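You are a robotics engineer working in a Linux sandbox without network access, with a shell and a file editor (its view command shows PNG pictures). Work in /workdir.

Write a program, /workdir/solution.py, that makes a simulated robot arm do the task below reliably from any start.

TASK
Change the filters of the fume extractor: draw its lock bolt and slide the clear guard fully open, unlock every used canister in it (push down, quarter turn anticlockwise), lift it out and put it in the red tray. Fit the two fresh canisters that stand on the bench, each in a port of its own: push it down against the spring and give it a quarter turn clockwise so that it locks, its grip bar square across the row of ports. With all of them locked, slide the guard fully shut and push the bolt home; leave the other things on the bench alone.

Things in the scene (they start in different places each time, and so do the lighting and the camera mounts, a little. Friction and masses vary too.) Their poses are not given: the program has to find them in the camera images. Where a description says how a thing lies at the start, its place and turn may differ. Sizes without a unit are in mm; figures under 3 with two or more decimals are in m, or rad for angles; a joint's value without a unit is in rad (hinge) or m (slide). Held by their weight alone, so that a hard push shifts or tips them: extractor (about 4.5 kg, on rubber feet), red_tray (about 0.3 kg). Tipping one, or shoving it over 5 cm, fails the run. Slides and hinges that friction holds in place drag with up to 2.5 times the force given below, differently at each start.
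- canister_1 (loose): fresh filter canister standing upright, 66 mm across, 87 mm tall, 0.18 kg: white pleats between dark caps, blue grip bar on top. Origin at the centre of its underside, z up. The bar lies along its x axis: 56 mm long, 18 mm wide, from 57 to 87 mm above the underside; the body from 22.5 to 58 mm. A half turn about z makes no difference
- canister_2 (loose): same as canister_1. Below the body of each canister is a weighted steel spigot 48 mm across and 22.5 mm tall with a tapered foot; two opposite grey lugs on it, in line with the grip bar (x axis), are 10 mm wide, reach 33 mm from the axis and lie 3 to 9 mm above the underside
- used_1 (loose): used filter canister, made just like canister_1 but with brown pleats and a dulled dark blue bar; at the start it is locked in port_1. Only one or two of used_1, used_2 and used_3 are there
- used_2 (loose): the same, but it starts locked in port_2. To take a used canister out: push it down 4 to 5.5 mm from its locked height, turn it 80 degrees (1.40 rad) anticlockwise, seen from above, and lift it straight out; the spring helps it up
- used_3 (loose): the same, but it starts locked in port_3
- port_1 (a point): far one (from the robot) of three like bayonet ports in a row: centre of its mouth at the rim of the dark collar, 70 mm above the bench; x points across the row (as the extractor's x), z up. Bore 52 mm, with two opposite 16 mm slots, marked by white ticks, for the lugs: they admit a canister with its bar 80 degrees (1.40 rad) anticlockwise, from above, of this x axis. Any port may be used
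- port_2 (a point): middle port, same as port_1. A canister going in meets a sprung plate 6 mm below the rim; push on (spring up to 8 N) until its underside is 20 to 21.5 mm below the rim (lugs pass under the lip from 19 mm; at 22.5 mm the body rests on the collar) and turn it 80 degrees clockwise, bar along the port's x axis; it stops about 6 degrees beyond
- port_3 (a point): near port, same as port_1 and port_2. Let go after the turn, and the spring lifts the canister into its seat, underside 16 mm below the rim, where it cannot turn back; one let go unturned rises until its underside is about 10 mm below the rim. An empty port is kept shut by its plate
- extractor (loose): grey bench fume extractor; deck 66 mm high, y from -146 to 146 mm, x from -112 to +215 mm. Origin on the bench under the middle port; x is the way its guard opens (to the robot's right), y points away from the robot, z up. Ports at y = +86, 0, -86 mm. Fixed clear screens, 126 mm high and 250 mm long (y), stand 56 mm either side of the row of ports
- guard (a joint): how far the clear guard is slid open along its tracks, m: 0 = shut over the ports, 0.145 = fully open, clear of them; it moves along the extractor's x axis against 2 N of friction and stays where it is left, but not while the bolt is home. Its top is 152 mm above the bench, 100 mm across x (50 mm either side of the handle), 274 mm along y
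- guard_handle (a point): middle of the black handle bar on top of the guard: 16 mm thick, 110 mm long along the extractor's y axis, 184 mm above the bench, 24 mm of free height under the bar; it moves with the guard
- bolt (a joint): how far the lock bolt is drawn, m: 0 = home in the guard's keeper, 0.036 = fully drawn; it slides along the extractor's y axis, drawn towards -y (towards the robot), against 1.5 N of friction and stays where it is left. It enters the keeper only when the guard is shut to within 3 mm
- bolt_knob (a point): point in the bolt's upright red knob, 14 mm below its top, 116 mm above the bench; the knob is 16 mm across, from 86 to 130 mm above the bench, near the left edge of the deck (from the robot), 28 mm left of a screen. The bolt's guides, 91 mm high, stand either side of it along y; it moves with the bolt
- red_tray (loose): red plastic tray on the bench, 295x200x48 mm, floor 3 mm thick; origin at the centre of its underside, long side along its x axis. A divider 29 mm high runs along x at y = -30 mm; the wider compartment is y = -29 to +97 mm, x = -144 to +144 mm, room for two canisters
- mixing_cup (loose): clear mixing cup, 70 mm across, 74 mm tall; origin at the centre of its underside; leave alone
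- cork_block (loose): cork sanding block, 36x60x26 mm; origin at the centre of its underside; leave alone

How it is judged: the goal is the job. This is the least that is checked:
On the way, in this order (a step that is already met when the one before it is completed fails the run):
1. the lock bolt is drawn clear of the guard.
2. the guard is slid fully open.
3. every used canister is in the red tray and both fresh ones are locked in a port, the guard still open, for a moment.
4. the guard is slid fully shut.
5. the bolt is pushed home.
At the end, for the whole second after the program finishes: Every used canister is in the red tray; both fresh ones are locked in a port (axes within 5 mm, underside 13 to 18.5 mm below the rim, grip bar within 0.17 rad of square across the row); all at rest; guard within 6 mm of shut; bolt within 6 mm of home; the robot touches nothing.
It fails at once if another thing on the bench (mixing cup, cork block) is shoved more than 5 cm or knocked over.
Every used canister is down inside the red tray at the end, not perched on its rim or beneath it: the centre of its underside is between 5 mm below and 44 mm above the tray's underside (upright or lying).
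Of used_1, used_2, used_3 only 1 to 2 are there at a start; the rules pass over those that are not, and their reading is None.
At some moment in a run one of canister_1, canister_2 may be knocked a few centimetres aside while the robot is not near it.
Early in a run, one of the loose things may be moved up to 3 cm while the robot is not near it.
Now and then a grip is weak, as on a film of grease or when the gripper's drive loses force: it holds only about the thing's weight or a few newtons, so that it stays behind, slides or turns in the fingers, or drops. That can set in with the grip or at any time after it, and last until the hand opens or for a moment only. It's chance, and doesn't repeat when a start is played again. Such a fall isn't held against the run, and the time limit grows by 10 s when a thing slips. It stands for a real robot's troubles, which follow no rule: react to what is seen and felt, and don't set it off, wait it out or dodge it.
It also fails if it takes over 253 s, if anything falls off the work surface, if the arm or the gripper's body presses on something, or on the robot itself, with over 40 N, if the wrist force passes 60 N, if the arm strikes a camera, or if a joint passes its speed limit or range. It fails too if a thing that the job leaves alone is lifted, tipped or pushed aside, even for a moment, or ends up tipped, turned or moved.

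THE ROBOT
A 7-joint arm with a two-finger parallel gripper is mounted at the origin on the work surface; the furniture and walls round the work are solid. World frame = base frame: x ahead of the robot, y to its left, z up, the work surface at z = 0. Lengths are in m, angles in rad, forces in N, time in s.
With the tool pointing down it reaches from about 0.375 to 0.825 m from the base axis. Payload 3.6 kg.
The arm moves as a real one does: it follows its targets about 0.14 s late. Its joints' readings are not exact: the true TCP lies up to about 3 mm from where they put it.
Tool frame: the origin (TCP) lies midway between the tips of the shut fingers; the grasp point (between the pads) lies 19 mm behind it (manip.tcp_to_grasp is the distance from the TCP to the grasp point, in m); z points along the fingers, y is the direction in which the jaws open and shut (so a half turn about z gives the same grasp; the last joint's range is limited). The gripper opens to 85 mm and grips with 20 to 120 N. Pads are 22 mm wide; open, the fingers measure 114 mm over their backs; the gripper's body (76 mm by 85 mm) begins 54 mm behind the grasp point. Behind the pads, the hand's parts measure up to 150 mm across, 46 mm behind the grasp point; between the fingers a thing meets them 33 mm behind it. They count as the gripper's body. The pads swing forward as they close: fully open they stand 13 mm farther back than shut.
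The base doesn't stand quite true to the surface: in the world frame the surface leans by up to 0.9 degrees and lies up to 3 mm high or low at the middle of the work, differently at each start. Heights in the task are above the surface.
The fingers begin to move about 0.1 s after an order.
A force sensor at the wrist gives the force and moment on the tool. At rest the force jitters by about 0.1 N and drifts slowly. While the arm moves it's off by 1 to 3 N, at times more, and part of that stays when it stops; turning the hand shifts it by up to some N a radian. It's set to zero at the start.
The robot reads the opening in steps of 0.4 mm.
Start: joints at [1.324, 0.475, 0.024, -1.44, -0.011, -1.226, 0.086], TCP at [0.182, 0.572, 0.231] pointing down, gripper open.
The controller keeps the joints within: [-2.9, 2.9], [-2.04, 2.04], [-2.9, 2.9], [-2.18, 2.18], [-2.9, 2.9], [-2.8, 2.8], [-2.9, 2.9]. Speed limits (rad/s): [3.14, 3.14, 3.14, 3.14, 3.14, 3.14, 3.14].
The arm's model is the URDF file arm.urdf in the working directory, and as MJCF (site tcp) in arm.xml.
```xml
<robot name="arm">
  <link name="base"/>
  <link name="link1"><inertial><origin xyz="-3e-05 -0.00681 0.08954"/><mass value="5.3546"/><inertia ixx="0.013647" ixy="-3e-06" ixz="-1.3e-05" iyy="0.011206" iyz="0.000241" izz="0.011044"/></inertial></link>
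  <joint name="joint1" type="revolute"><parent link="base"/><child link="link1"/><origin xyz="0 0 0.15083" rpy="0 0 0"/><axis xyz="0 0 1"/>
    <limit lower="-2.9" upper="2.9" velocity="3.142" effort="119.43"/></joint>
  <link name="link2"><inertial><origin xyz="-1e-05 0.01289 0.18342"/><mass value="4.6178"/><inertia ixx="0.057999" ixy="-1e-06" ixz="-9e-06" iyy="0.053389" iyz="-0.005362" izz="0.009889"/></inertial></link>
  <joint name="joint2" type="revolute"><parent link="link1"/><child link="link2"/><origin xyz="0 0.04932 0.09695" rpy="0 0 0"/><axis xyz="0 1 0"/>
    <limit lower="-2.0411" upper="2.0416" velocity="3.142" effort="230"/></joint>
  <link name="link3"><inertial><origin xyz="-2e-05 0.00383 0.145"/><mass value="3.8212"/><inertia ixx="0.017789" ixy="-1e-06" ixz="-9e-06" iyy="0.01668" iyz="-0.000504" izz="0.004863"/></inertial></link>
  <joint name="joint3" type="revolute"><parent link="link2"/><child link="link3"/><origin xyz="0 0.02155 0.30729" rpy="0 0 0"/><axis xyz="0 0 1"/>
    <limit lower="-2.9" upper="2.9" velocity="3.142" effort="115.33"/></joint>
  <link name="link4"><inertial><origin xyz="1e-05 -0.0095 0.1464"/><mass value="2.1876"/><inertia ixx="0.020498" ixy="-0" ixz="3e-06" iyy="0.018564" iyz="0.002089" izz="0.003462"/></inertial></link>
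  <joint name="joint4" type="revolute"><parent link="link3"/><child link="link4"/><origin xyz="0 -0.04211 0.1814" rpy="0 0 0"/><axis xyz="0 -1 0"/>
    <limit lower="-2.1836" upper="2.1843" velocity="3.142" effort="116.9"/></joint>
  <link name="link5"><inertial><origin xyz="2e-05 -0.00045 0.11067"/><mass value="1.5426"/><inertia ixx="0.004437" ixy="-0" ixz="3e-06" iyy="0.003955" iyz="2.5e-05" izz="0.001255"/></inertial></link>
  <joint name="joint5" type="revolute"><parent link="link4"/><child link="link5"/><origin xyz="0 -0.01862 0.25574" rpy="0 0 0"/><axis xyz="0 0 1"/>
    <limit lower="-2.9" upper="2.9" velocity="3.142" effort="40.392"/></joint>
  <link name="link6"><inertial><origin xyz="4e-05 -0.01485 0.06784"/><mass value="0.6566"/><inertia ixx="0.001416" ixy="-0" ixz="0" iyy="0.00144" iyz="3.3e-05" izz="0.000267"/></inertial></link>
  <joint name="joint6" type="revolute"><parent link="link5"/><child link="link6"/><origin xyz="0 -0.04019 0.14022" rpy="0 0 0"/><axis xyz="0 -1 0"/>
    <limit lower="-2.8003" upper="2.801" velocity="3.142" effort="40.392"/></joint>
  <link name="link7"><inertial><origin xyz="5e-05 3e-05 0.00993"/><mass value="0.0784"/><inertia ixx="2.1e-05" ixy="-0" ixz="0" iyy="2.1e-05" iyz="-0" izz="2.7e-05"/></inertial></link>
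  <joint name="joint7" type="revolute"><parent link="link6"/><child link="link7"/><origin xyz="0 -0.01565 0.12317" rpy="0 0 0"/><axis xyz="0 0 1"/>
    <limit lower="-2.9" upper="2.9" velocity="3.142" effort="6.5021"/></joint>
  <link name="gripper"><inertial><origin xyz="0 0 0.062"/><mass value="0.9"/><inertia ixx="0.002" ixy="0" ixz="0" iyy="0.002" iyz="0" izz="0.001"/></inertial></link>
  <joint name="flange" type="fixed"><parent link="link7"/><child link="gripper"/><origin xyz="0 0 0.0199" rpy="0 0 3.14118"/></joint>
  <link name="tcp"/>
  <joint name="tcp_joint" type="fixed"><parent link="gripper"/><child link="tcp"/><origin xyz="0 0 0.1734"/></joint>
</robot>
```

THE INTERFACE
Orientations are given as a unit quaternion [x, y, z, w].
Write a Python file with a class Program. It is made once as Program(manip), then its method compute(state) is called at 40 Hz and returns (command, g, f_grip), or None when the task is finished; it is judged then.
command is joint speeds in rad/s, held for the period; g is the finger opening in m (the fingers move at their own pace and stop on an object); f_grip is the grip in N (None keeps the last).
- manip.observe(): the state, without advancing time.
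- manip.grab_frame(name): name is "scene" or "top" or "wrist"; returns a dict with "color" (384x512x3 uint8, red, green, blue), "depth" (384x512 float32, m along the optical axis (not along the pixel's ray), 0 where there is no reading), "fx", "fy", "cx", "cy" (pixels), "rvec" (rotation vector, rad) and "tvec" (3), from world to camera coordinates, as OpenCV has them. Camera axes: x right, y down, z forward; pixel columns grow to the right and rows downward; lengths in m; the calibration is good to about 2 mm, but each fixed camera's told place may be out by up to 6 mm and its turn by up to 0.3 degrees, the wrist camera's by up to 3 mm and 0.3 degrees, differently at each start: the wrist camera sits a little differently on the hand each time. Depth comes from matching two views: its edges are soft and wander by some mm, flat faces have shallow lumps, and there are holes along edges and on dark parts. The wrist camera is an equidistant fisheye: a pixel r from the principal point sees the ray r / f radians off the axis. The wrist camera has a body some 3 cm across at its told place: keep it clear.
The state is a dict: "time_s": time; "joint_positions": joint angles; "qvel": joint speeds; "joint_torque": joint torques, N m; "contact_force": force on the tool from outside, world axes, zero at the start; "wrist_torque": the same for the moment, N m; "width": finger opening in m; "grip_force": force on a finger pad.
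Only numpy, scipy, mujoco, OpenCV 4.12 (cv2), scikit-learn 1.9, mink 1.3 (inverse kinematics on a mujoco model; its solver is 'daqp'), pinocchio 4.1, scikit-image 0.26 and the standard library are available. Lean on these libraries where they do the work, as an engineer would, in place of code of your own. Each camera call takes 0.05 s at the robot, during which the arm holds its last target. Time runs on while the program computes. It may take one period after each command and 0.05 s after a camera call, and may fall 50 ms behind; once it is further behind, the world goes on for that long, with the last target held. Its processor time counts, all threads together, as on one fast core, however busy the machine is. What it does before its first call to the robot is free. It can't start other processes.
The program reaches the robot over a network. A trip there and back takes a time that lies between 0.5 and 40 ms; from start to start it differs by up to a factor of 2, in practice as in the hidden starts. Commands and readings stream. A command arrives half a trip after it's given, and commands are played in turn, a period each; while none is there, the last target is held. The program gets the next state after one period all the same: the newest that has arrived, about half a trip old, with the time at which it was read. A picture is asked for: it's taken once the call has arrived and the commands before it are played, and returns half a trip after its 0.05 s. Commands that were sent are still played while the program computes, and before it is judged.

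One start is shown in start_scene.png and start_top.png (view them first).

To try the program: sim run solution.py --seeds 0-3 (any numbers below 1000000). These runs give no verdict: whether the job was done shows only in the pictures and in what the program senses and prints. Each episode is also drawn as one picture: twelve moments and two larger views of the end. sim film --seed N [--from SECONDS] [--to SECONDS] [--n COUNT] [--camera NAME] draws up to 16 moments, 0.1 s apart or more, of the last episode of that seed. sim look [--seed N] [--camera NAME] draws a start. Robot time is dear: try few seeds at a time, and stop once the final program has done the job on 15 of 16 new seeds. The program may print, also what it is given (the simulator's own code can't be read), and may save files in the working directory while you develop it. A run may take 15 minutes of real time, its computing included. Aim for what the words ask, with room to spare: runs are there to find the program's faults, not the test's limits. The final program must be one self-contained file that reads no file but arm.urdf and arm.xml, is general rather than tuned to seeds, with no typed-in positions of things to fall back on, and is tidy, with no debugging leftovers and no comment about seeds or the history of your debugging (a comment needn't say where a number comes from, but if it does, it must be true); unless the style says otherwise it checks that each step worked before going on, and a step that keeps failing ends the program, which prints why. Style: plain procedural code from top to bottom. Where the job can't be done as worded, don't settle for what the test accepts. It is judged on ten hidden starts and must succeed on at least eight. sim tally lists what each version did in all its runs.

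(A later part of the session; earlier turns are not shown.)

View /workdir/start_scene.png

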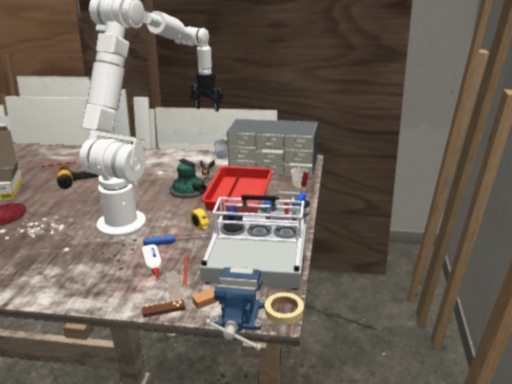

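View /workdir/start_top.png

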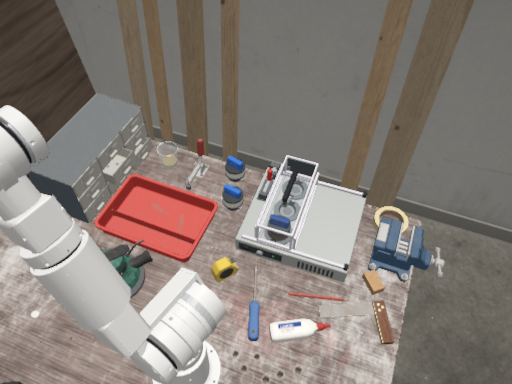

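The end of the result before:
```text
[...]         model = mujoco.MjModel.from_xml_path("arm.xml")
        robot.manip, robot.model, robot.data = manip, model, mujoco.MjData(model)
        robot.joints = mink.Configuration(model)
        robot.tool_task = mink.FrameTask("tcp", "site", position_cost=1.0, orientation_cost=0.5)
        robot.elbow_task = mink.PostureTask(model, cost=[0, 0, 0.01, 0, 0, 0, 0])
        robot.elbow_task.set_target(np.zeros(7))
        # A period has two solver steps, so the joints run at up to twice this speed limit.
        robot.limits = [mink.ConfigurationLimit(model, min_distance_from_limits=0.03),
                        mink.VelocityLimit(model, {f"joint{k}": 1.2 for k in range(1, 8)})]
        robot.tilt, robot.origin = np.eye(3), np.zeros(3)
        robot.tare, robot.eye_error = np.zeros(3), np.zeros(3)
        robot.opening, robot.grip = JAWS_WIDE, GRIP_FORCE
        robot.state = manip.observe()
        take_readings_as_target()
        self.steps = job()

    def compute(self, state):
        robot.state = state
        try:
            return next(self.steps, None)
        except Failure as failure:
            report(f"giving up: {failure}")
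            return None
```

```bash
cd /workdir; python - <<'E'
s=open('solution.py').read()
def rep(a,b):
    global s
    assert s.count(a)==1,a
    s=s.replace(a,b)
rep("STIFF, LEVEL, ALL_WAYS = np.zeros((3, 3)), np.diag([1.0, 1.0, 0.0]), np.eye(3)","STIFF, LEVEL = np.zeros((3, 3)), np.diag([1.0, 1.0, 0.0])")
rep('''        rotation = pointing_down(yaw) @ turned([0, -pitch if abs(pitch) > 0.025 else 0, 0])
''','''        lean = robot.as_gripped.pitch + pitch
        rotation = pointing_down(yaw) @ turned([0, -lean if abs(lean) > 0.025 else 0, 0])
''')
rep('''            elif holds_firm():
                yield from press_and_turn(extractor.yaw)
            else:
                report("the canister slipped on its way into the port")
''','''            elif holds_firm() and np.allclose(robot.rotation[:, 2], -UP, atol=0.01):
                yield from press_and_turn(extractor.yaw)
            else:
                report("the canister is in the port but needs a new grip")
''')
rep('''    inner, tip = width / 2 + 2 * PLAY, pad_setback(width)
''','''    inner, tip = width / 2 + 2 * PLAY, pad_setback(width)
    # Each box: half its size in x, its span in y (mirrored) and its span behind the TCP.
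''')
rep('''    kinds = [(across,''','''    # Each kind: jaw direction, width, height up the canister, fingertips' overlap and slants.
    kinds = [(across,''')
rep('''        robot.opening, robot.grip = JAWS_WIDE, GRIP_FORCE
''','''        robot.eye_on_tool = robot.overview = robot.as_gripped = None
        robot.opening, robot.grip = JAWS_WIDE, GRIP_FORCE
''')
open('solution.py','w').write(s)
E
rm -f data/r*; time sim run solution.py --seeds 100-107
```

```text
seed 100: ran (142.03 s, 0.81 s of it while the program computed)
  peaks (forces smoothed over 0.04 s; joint_speed as a share of its limit): {'wrist_N': 21.04, 'joint_speed': 0.69}
  printed:
    [ 28.6 s] bolt drawn, to within 1.0 mm
    [ 42.4 s] guard open, to within 0.4 mm
    [ 67.0 s] used canister in the tray
    [ 92.0 s] fresh canister locked, 16.4 mm deep and -0.1 degrees from square
    [115.2 s] fresh canister locked, 16.6 mm deep and -0.0 degrees from square
    [132.2 s] guard shut, to within 0.2 mm
    [140.7 s] bolt pushed home, to within 0.2 mm
    [140.7 s] filters changed
seed 101: ran (168.49 s, 1.27 s of it while the program computed)
  peaks (forces smoothed over 0.04 s; joint_speed as a share of its limit): {'wrist_N': 22.23, 'joint_speed': 0.7}
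  printed:
    [ 28.0 s] bolt drawn, to within 0.6 mm
    [ 42.3 s] guard open, to within 0.8 mm
    [ 68.1 s] used canister in the tray
    [ 89.5 s] used canister in the tray
    [115.5 s] fresh canister locked, 16.5 mm deep and 0.6 degrees from square
    [140.4 s] fresh canister locked, 16.4 mm deep and 0.3 degrees from square
    [157.9 s] guard shut, to within 0.5 mm
    [167.1 s] bolt pushed home, to within 0.1 mm
    [167.1 s] filters changed
seed 102: ran (156.87 s, 1.07 s of it while the program computed)
  peaks (forces smoothed over 0.04 s; joint_speed as a share of its limit): {'wrist_N': 22.75, 'joint_speed': 0.7}
  printed:
    [ 27.4 s] bolt drawn, to within 0.5 mm
    [ 41.2 s] guard open, to within 0.0 mm
    [ 66.6 s] used canister in the tray
    [ 91.7 s] fresh canister locked, 16.4 mm deep and 0.4 degrees from square
    [102.4 s] the canister did not come up firmly with the hand
    [129.3 s] fresh canister locked, 16.4 mm deep and 0.2 degrees from square
    [146.9 s] guard shut, to within 0.0 mm
    [155.5 s] bolt pushed home, to within 0.3 mm
    [155.5 s] filters changed
seed 103: ran (147.4 s, 0.78 s of it while the program computed)
  peaks (forces smoothed over 0.04 s; joint_speed as a share of its limit): {'wrist_N': 23.82, 'joint_speed': 0.71}
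  printed:
    [ 29.0 s] bolt drawn, to within 0.2 mm
    [ 42.5 s] guard open, to within 0.2 mm
    [ 68.4 s] used canister in the tray
    [ 94.1 s] fresh canister locked, 16.4 mm deep and -0.0 degrees from square
    [119.4 s] fresh canister locked, 16.4 mm deep and 0.0 degrees from square
    [137.0 s] guard shut, to within 0.1 mm
    [146.1 s] bolt pushed home, to within 0.2 mm
    [146.1 s] filters changed
seed 104: ran (165.57 s, 1.3 s of it while the program computed)
  peaks (forces smoothed over 0.04 s; joint_speed as a share of its limit): {'wrist_N': 20.82, 'joint_speed': 0.7}
  printed:
    [ 27.9 s] bolt drawn, to within 0.2 mm
    [ 41.9 s] guard open, to within 0.2 mm
    [ 67.3 s] used canister in the tray
    [ 88.5 s] used canister in the tray
    [114.1 s] fresh canister locked, 16.3 mm deep and 0.0 degrees from square
    [138.0 s] fresh canister locked, 16.4 mm deep and 0.4 degrees from square
    [155.6 s] guard shut, to within 0.6 mm
    [164.2 s] bolt pushed home, to within 0.1 mm
    [164.2 s] filters changed
seed 105: ran (172.93 s, 1.4 s of it while the program computed)
  peaks (forces smoothed over 0.04 s; joint_speed as a share of its limit): {'wrist_N': 20.45, 'joint_speed': 0.7}
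  printed:
    [ 28.1 s] bolt drawn, to within 0.6 mm
    [ 41.8 s] guard open, to within 0.3 mm
    [ 54.1 s] the canister slipped or stuck in its port
    [ 75.6 s] used canister in the tray
    [ 96.6 s] used canister in the tray
    [122.5 s] fresh canister locked, 16.4 mm deep and 0.3 degrees from square
    [145.2 s] fresh canister locked, 16.4 mm deep and 0.3 degrees from square
    [163.1 s] guard shut, to within 0.6 mm
    [171.6 s] bolt pushed home, to within 0.2 mm
    [171.6 s] filters changed
seed 106: ran (119.28 s, 0.78 s of it while the program computed)
  peaks (forces smoothed over 0.04 s; joint_speed as a share of its limit): {'wrist_N': 18.75, 'joint_speed': 0.66}
  printed:
    [ 28.4 s] bolt drawn, to within 0.0 mm
    [ 42.1 s] guard open, to within 0.2 mm
    [ 68.1 s] used canister in the tray
    [ 81.1 s] the canister did not come up firmly with the hand
    [107.4 s] fresh canister locked, 16.5 mm deep and -0.1 degrees from square
    [117.9 s] giving up: a canister is nowhere to be seen
seed 107: ran (171.77 s, 1.31 s of it while the program computed)
  peaks (forces smoothed over 0.04 s; joint_speed as a share of its limit): {'wrist_N': 22.37, 'joint_speed': 0.7}
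  printed:
    [ 30.6 s] bolt drawn, to within 0.5 mm
    [ 44.6 s] guard open, to within 0.3 mm
    [ 68.9 s] used canister in the tray
    [ 90.8 s] used canister in the tray
    [117.2 s] fresh canister locked, 16.3 mm deep and 0.2 degrees from square
    [142.3 s] fresh canister locked, 16.3 mm deep and 0.2 degrees from square
    [160.9 s] guard shut, to within 0.0 mm
    [170.4 s] bolt pushed home, to within 0.7 mm
    [170.4 s] filters changed
seed 100 drawn, picture: /workdir/pics/film_26_100.png
seed 101 drawn, picture: /workdir/pics/film_26_101.png
seed 102 drawn, picture: /workdir/pics/film_26_102.png
seed 103 drawn, picture: /workdir/pics/film_26_103.png
seed 104 drawn, picture: /workdir/pics/film_26_104.png
seed 105 drawn, picture: /workdir/pics/film_26_105.png
seed 106 drawn, picture: /workdir/pics/film_26_106.png
seed 107 drawn, picture: /workdir/pics/film_26_107.png
8 run

real	7m0.696s
user	0m0.024s
sys	0m0.012s
```

View /workdir/pics/film_26_106.png

```bash
cd /workdir; sim film --seed 106 --from 108 --to 118 --n 12 --camera wrist
```

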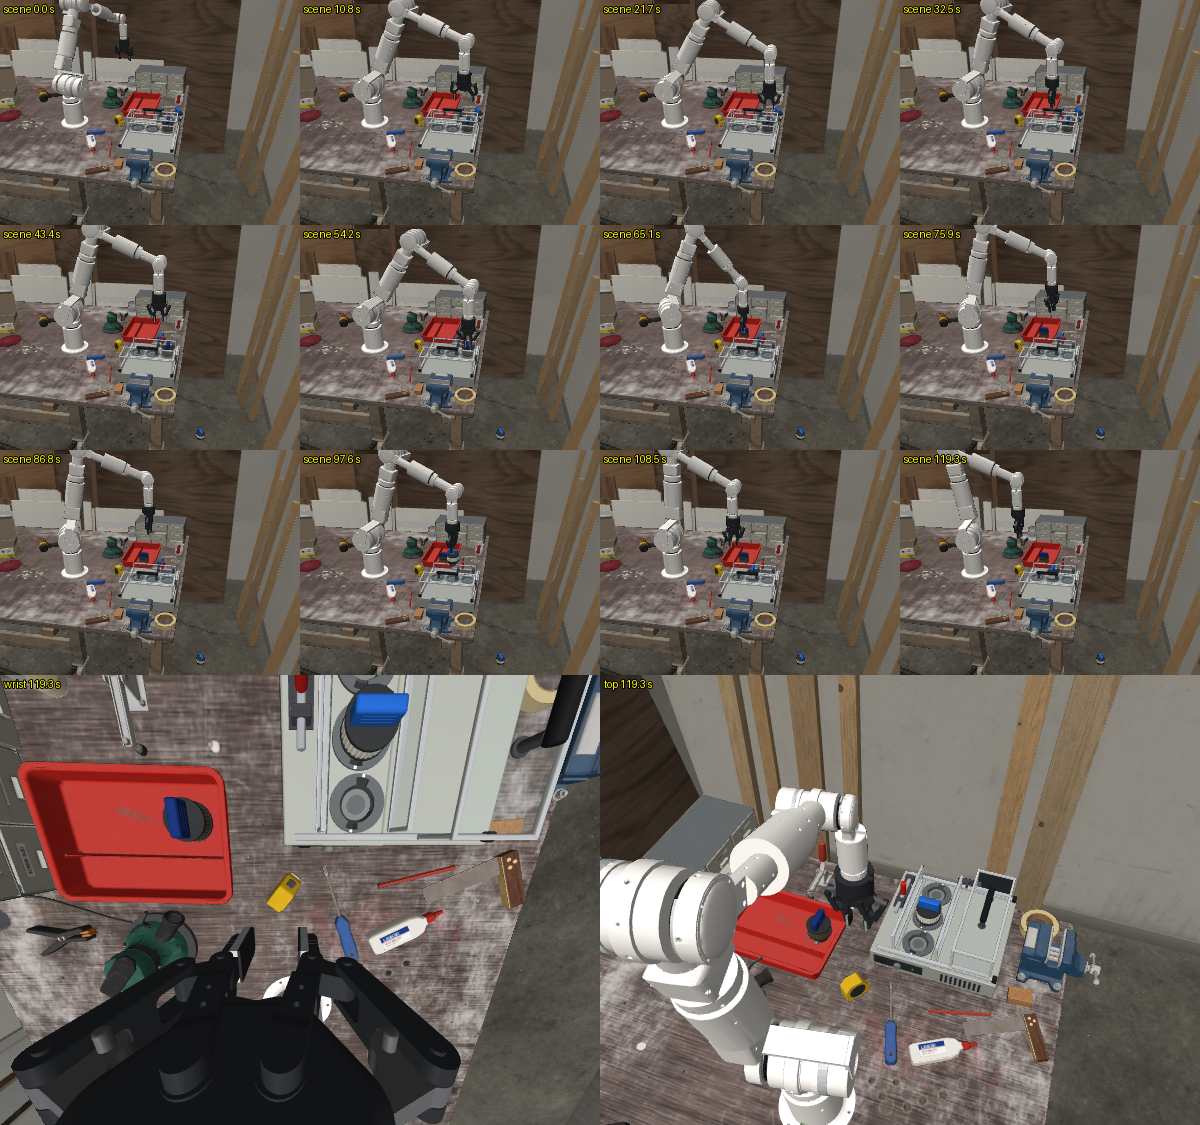

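```text
picture: /workdir/pics/part_1_106.png
```

```bash
cd /workdir; sim film --seed 106 --from 28 --to 43 --n 16 --camera top
```

```text
picture: /workdir/pics/part_2_106.png
```

View /workdir/pics/part_2_106.png

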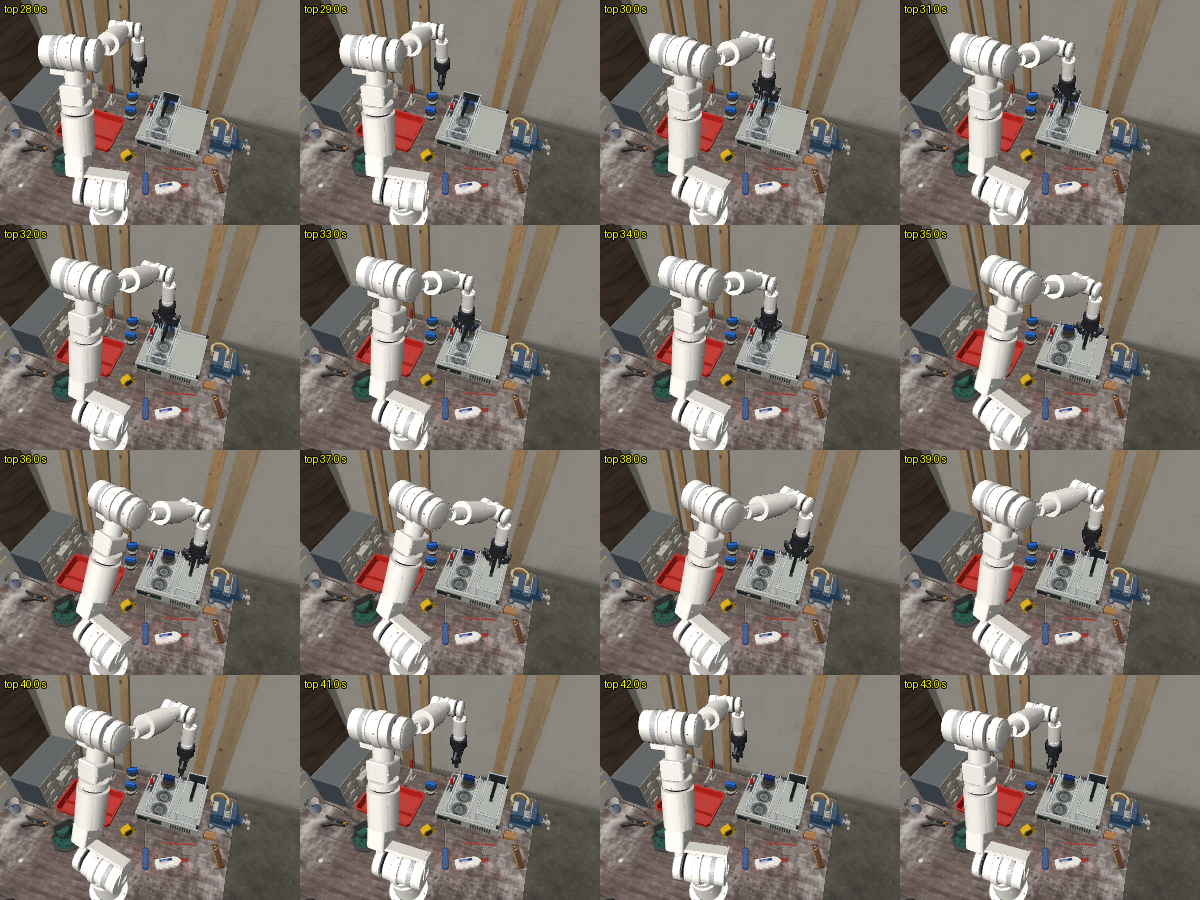

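```bash
cd /workdir; sim film --seed 106 --from 39.7 --to 41.2 --n 16 --camera scene; sim film --seed 106 --from 39.7 --to 41.2 --n 16 --camera wrist
```

```text
picture: /workdir/pics/part_3_106.png
picture: /workdir/pics/part_4_106.png
```

View /workdir/pics/part_3_106.png

View /workdir/pics/part_4_106.png

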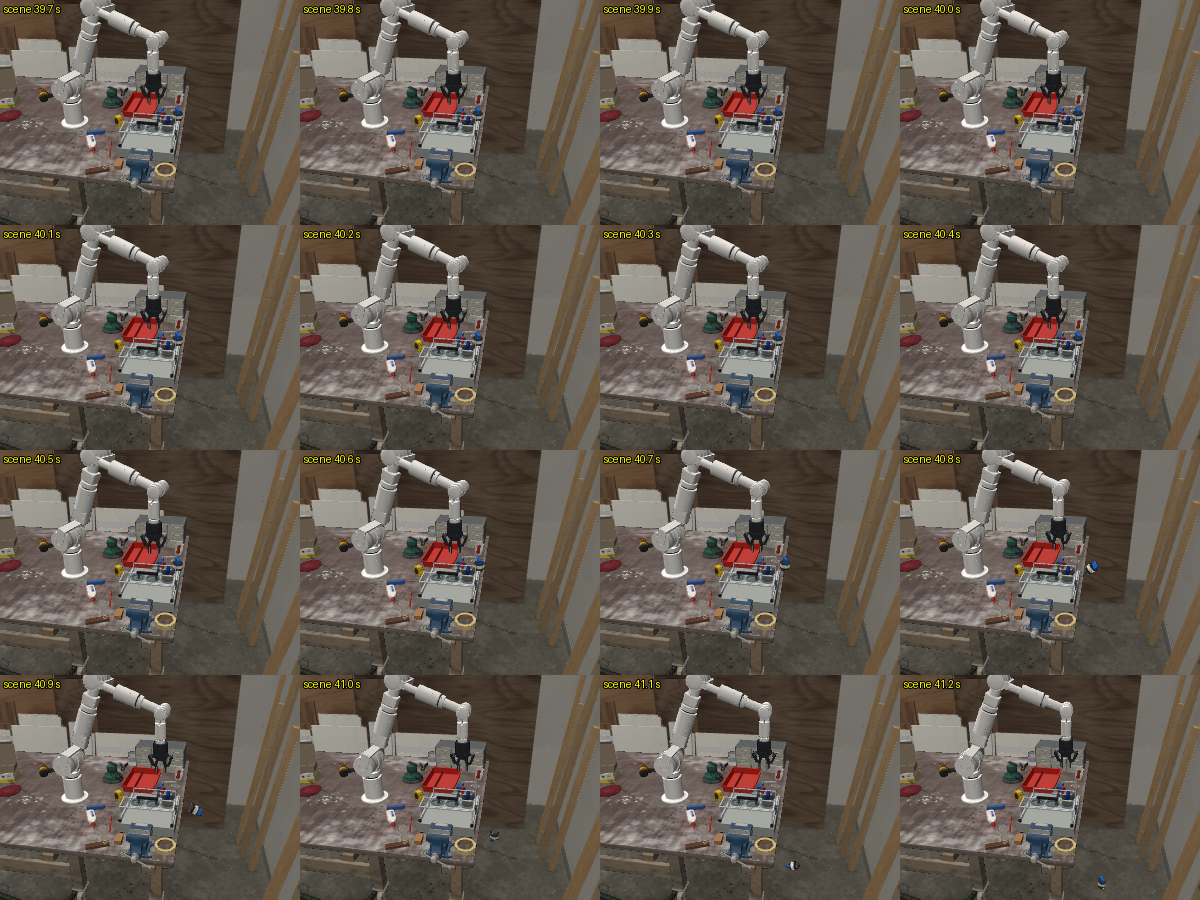

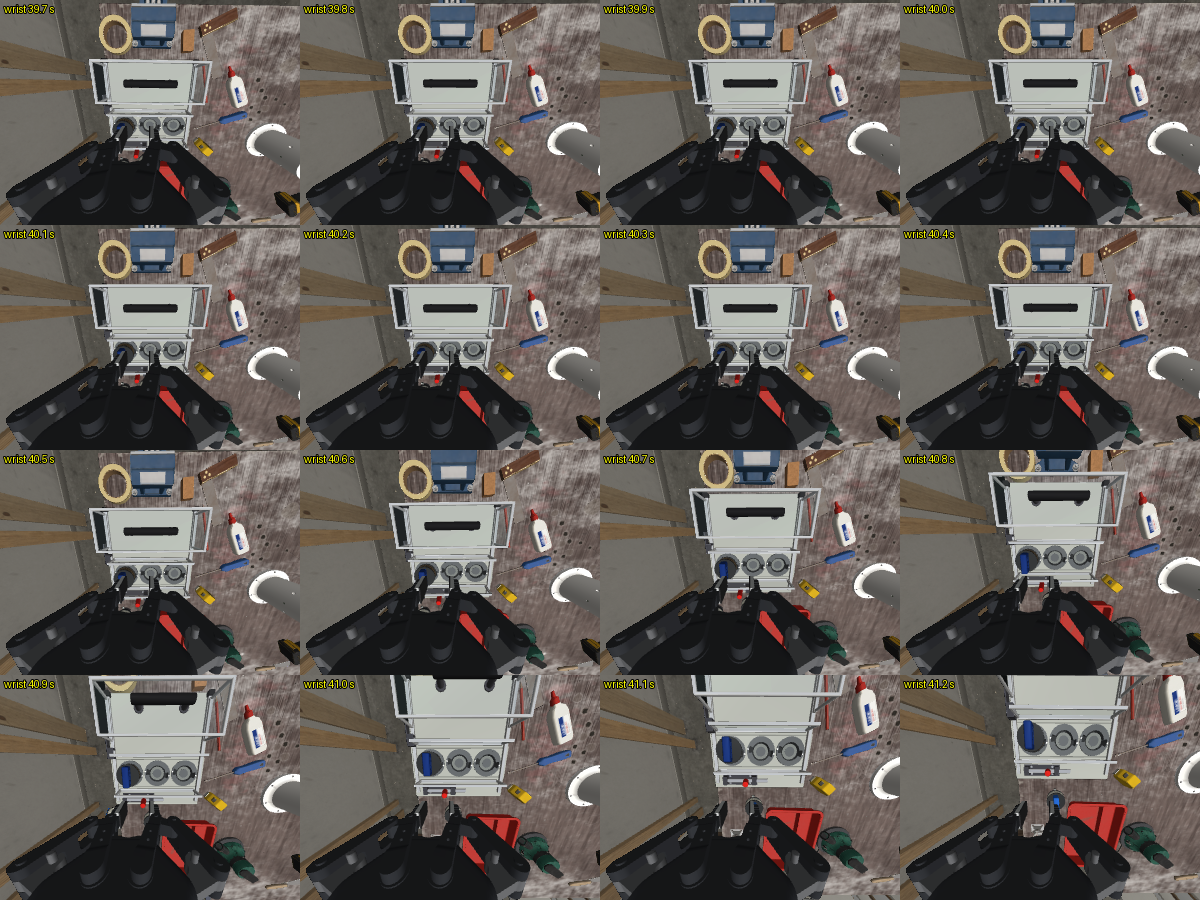

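```bash
cd /workdir; time sim run solution.py --seeds 108-115; sim tally solution.py
```

```text
seed 108: ran (146.51 s, 0.81 s of it while the program computed)
  peaks (forces smoothed over 0.04 s; joint_speed as a share of its limit): {'wrist_N': 20.65, 'joint_speed': 0.7}
  printed:
    [ 28.1 s] bolt drawn, to within 0.7 mm
    [ 42.1 s] guard open, to within 0.2 mm
    [ 70.0 s] used canister in the tray
    [ 95.3 s] fresh canister locked, 16.6 mm deep and 0.0 degrees from square
    [119.0 s] fresh canister locked, 16.5 mm deep and -0.2 degrees from square
    [136.6 s] guard shut, to within 0.3 mm
    [145.2 s] bolt pushed home, to within 0.4 mm
    [145.2 s] filters changed
seed 109: ran (158.01 s, 1.0 s of it while the program computed)
  peaks (forces smoothed over 0.04 s; joint_speed as a share of its limit): {'wrist_N': 20.22, 'joint_speed': 0.7}
  printed:
    [ 28.1 s] bolt drawn, to within 0.4 mm
    [ 42.1 s] guard open, to within 0.0 mm
    [ 67.0 s] used canister in the tray
    [ 93.0 s] fresh canister locked, 16.2 mm deep and -0.2 degrees from square
    [103.7 s] the canister did not come up firmly with the hand
    [129.7 s] fresh canister locked, 16.4 mm deep and 0.1 degrees from square
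    [147.1 s] guard shut, to within 0.5 mm
    [156.7 s] bolt pushed home, to within 0.4 mm
    [156.7 s] filters changed
seed 110: ran (202.2 s, 1.87 s of it while the program computed)
  peaks (forces smoothed over 0.04 s; joint_speed as a share of its limit): {'wrist_N': 17.77, 'joint_speed': 0.71}
  printed:
    [ 28.3 s] bolt drawn, to within 0.2 mm
    [ 42.4 s] guard open, to within 0.2 mm
    [ 68.4 s] used canister in the tray
    [ 90.1 s] used canister in the tray
    [102.5 s] the canister did not come up firmly with the hand
    [128.1 s] fresh canister locked, 16.4 mm deep and -0.1 degrees from square
    [136.3 s] moving a canister that leans 1 degrees to a clear spot
    [173.8 s] fresh canister locked, 16.4 mm deep and -0.1 degrees from square
    [192.3 s] guard shut, to within 0.4 mm
    [200.8 s] bolt pushed home, to within 0.2 mm
    [200.8 s] filters changed
seed 111: ran (149.85 s, 0.82 s of it while the program computed)
  peaks (forces smoothed over 0.04 s; joint_speed as a share of its limit): {'wrist_N': 16.21, 'joint_speed': 0.7}
  printed:
    [ 28.6 s] bolt drawn, to within 0.5 mm
    [ 42.9 s] guard open, to within 0.3 mm
    [ 67.8 s] used canister in the tray
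    [ 95.0 s] fresh canister locked, 16.4 mm deep and 0.5 degrees from square
    [120.6 s] fresh canister locked, 16.4 mm deep and 0.3 degrees from square
    [139.0 s] guard shut, to within 0.3 mm
    [148.5 s] bolt pushed home, to within 0.5 mm
    [148.5 s] filters changed
seed 112: ran (166.07 s, 1.23 s of it while the program computed)
  peaks (forces smoothed over 0.04 s; joint_speed as a share of its limit): {'wrist_N': 23.18, 'joint_speed': 0.71}
  printed:
    [ 27.5 s] bolt drawn, to within 0.0 mm
    [ 41.6 s] guard open, to within 0.3 mm
    [ 66.7 s] used canister in the tray
    [ 88.3 s] used canister in the tray
    [114.2 s] fresh canister locked, 16.4 mm deep and 0.2 degrees from square
    [138.5 s] fresh canister locked, 16.4 mm deep and 0.3 degrees from square
    [156.2 s] guard shut, to within 0.1 mm
    [164.7 s] bolt pushed home, to within 0.2 mm
    [164.7 s] filters changed
seed 113: ran (164.73 s, 1.23 s of it while the program computed)
  peaks (forces smoothed over 0.04 s; joint_speed as a share of its limit): {'wrist_N': 21.39, 'joint_speed': 0.7}
  printed:
    [ 27.2 s] bolt drawn, to within 0.3 mm
    [ 40.9 s] guard open, to within 0.3 mm
    [ 66.1 s] used canister in the tray
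    [ 87.5 s] used canister in the tray
    [113.8 s] fresh canister locked, 16.2 mm deep and 0.4 degrees from square
    [137.0 s] fresh canister locked, 16.2 mm deep and 0.2 degrees from square
    [154.9 s] guard shut, to within 0.1 mm
    [163.4 s] bolt pushed home, to within 0.4 mm
    [163.4 s] filters changed
seed 114: ran (171.9 s, 1.32 s of it while the program computed)
  peaks (forces smoothed over 0.04 s; joint_speed as a share of its limit): {'wrist_N': 18.61, 'joint_speed': 0.7}
  printed:
    [ 29.0 s] bolt drawn, to within 0.1 mm
    [ 43.1 s] guard open, to within 0.1 mm
    [ 69.0 s] used canister in the tray
    [ 90.5 s] used canister in the tray
    [117.5 s] fresh canister locked, 16.5 mm deep and 0.0 degrees from square
    [143.7 s] fresh canister locked, 16.4 mm deep and 0.1 degrees from square
    [161.3 s] guard shut, to within 0.0 mm
    [170.6 s] bolt pushed home, to within 0.2 mm
    [170.6 s] filters changed
seed 115: ran (145.67 s, 0.82 s of it while the program computed)
  peaks (forces smoothed over 0.04 s; joint_speed as a share of its limit): {'wrist_N': 21.6, 'joint_speed': 0.7}
  printed:
    [ 29.5 s] bolt drawn, to within 0.4 mm
    [ 43.8 s] guard open, to within 0.2 mm
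    [ 67.9 s] used canister in the tray
    [ 93.3 s] fresh canister locked, 16.3 mm deep and 0.6 degrees from square
    [117.0 s] fresh canister locked, 16.3 mm deep and 0.1 degrees from square
    [135.4 s] guard shut, to within 0.5 mm
    [144.3 s] bolt pushed home, to within 0.1 mm
    [144.3 s] filters changed
seed 108 drawn, picture: /workdir/pics/film_34_108.png
seed 109 drawn, picture: /workdir/pics/film_34_109.png
seed 110 drawn, picture: /workdir/pics/film_34_110.png
seed 111 drawn, picture: /workdir/pics/film_34_111.png
seed 112 drawn, picture: /workdir/pics/film_34_112.png
seed 113 drawn, picture: /workdir/pics/film_34_113.png
seed 114 drawn, picture: /workdir/pics/film_34_114.png
seed 115 drawn, picture: /workdir/pics/film_34_115.png
8 run
version 1, dev/p0.py: 1 runs, on seeds 1; peak wrist force 0 N, highest fall 0 mm, largest shift of a thing to be left alone 0 mm
version 2, dev/p1.py: 1 runs, on seeds 1; peak wrist force 2 N, highest fall 0 mm, largest shift of a thing to be left alone 0 mm
version 3, dev/t.py: 1 runs, on seeds 2; peak wrist force 20 N, highest fall 0 mm, largest shift of a thing to be left alone 0 mm
version 4, dev/t.py: 1 runs, on seeds 3; peak wrist force 21 N, highest fall 0 mm, largest shift of a thing to be left alone 0 mm
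version 5, dev/t.py: 2 runs, on seeds 4-5; peak wrist force 20 N, highest fall 131 mm, largest shift of a thing to be left alone 0 mm
version 6, dev/t.py: 1 runs, on seeds 6; peak wrist force 5 N, highest fall 87 mm, largest shift of a thing to be left alone 0 mm
version 7, dev/t.py: 3 runs, on seeds 7-9; peak wrist force 16 N, highest fall 90 mm, largest shift of a thing to be left alone 0 mm
version 8, dev/t.py: 4 runs, on seeds 10-13; peak wrist force 20 N, highest fall 66 mm, largest shift of a thing to be left alone 0 mm
version 9, dev/t.py: 4 runs, on seeds 20-23; peak wrist force 21 N, highest fall 0 mm, largest shift of a thing to be left alone 0 mm
version 10, solution.py as it stands: 16 runs, on seeds 100-115; peak wrist force 24 N, highest fall 832 mm, largest shift of a thing to be left alone 0 mm

real	7m31.072s
user	0m0.026s
sys	0m0.008s
```

```bash
cd /workdir; python - <<'E'
import cv2,glob,numpy as np
ims=[]
for s in range(100,116):
    im=cv2.imread(glob.glob(f'pics/film_*_{s}.png')[0])[675:,:600];im=cv2.resize(im[:400,130:580],(400,356),interpolation=cv2.INTER_AREA);cv2.putText(im,str(s),(5,25),0,.8,(0,255,255),2);ims.append(im)
cv2.imwrite('m.png',np.vstack([np.hstack(ims[i:i+4]) for i in range(0,16,4)]))
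E
```

View /workdir/m.png

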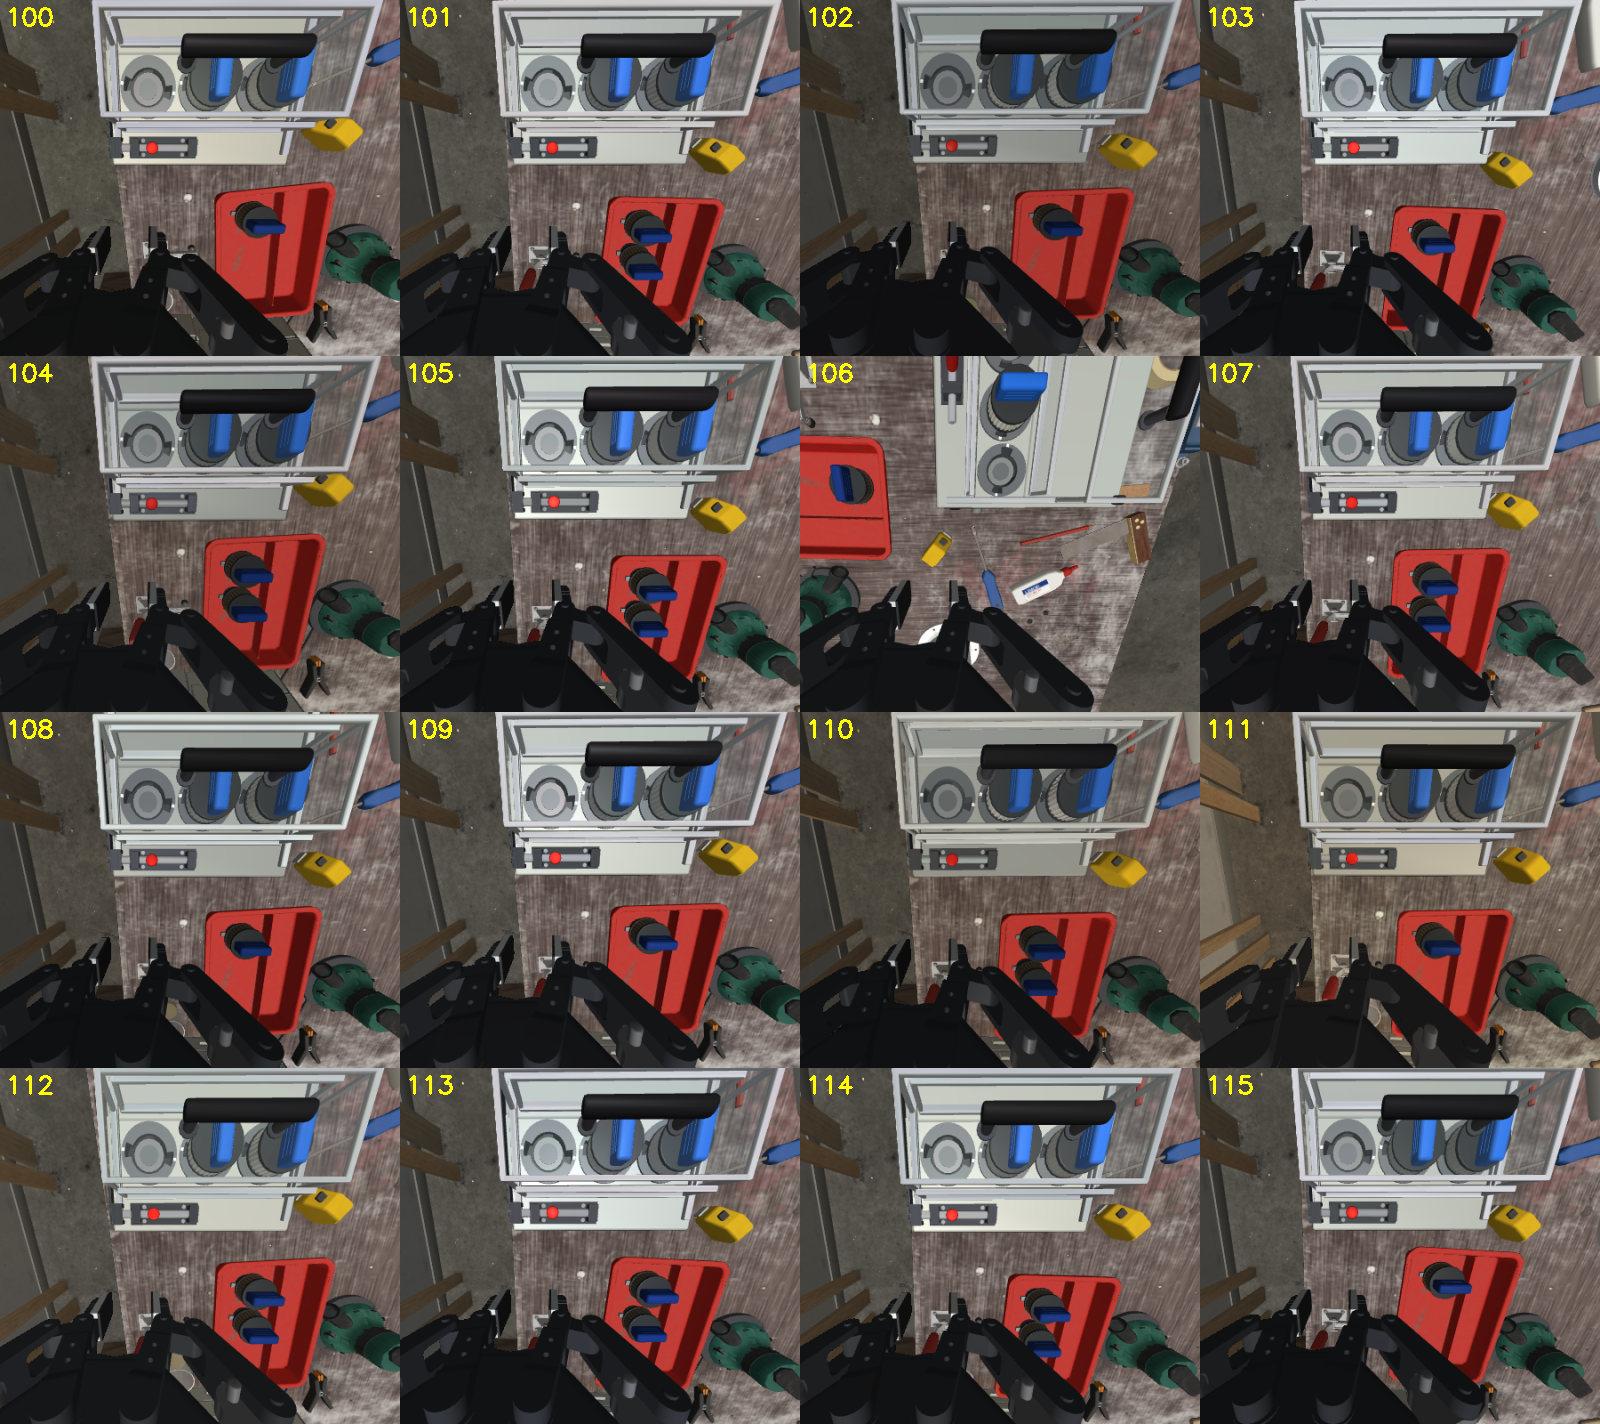

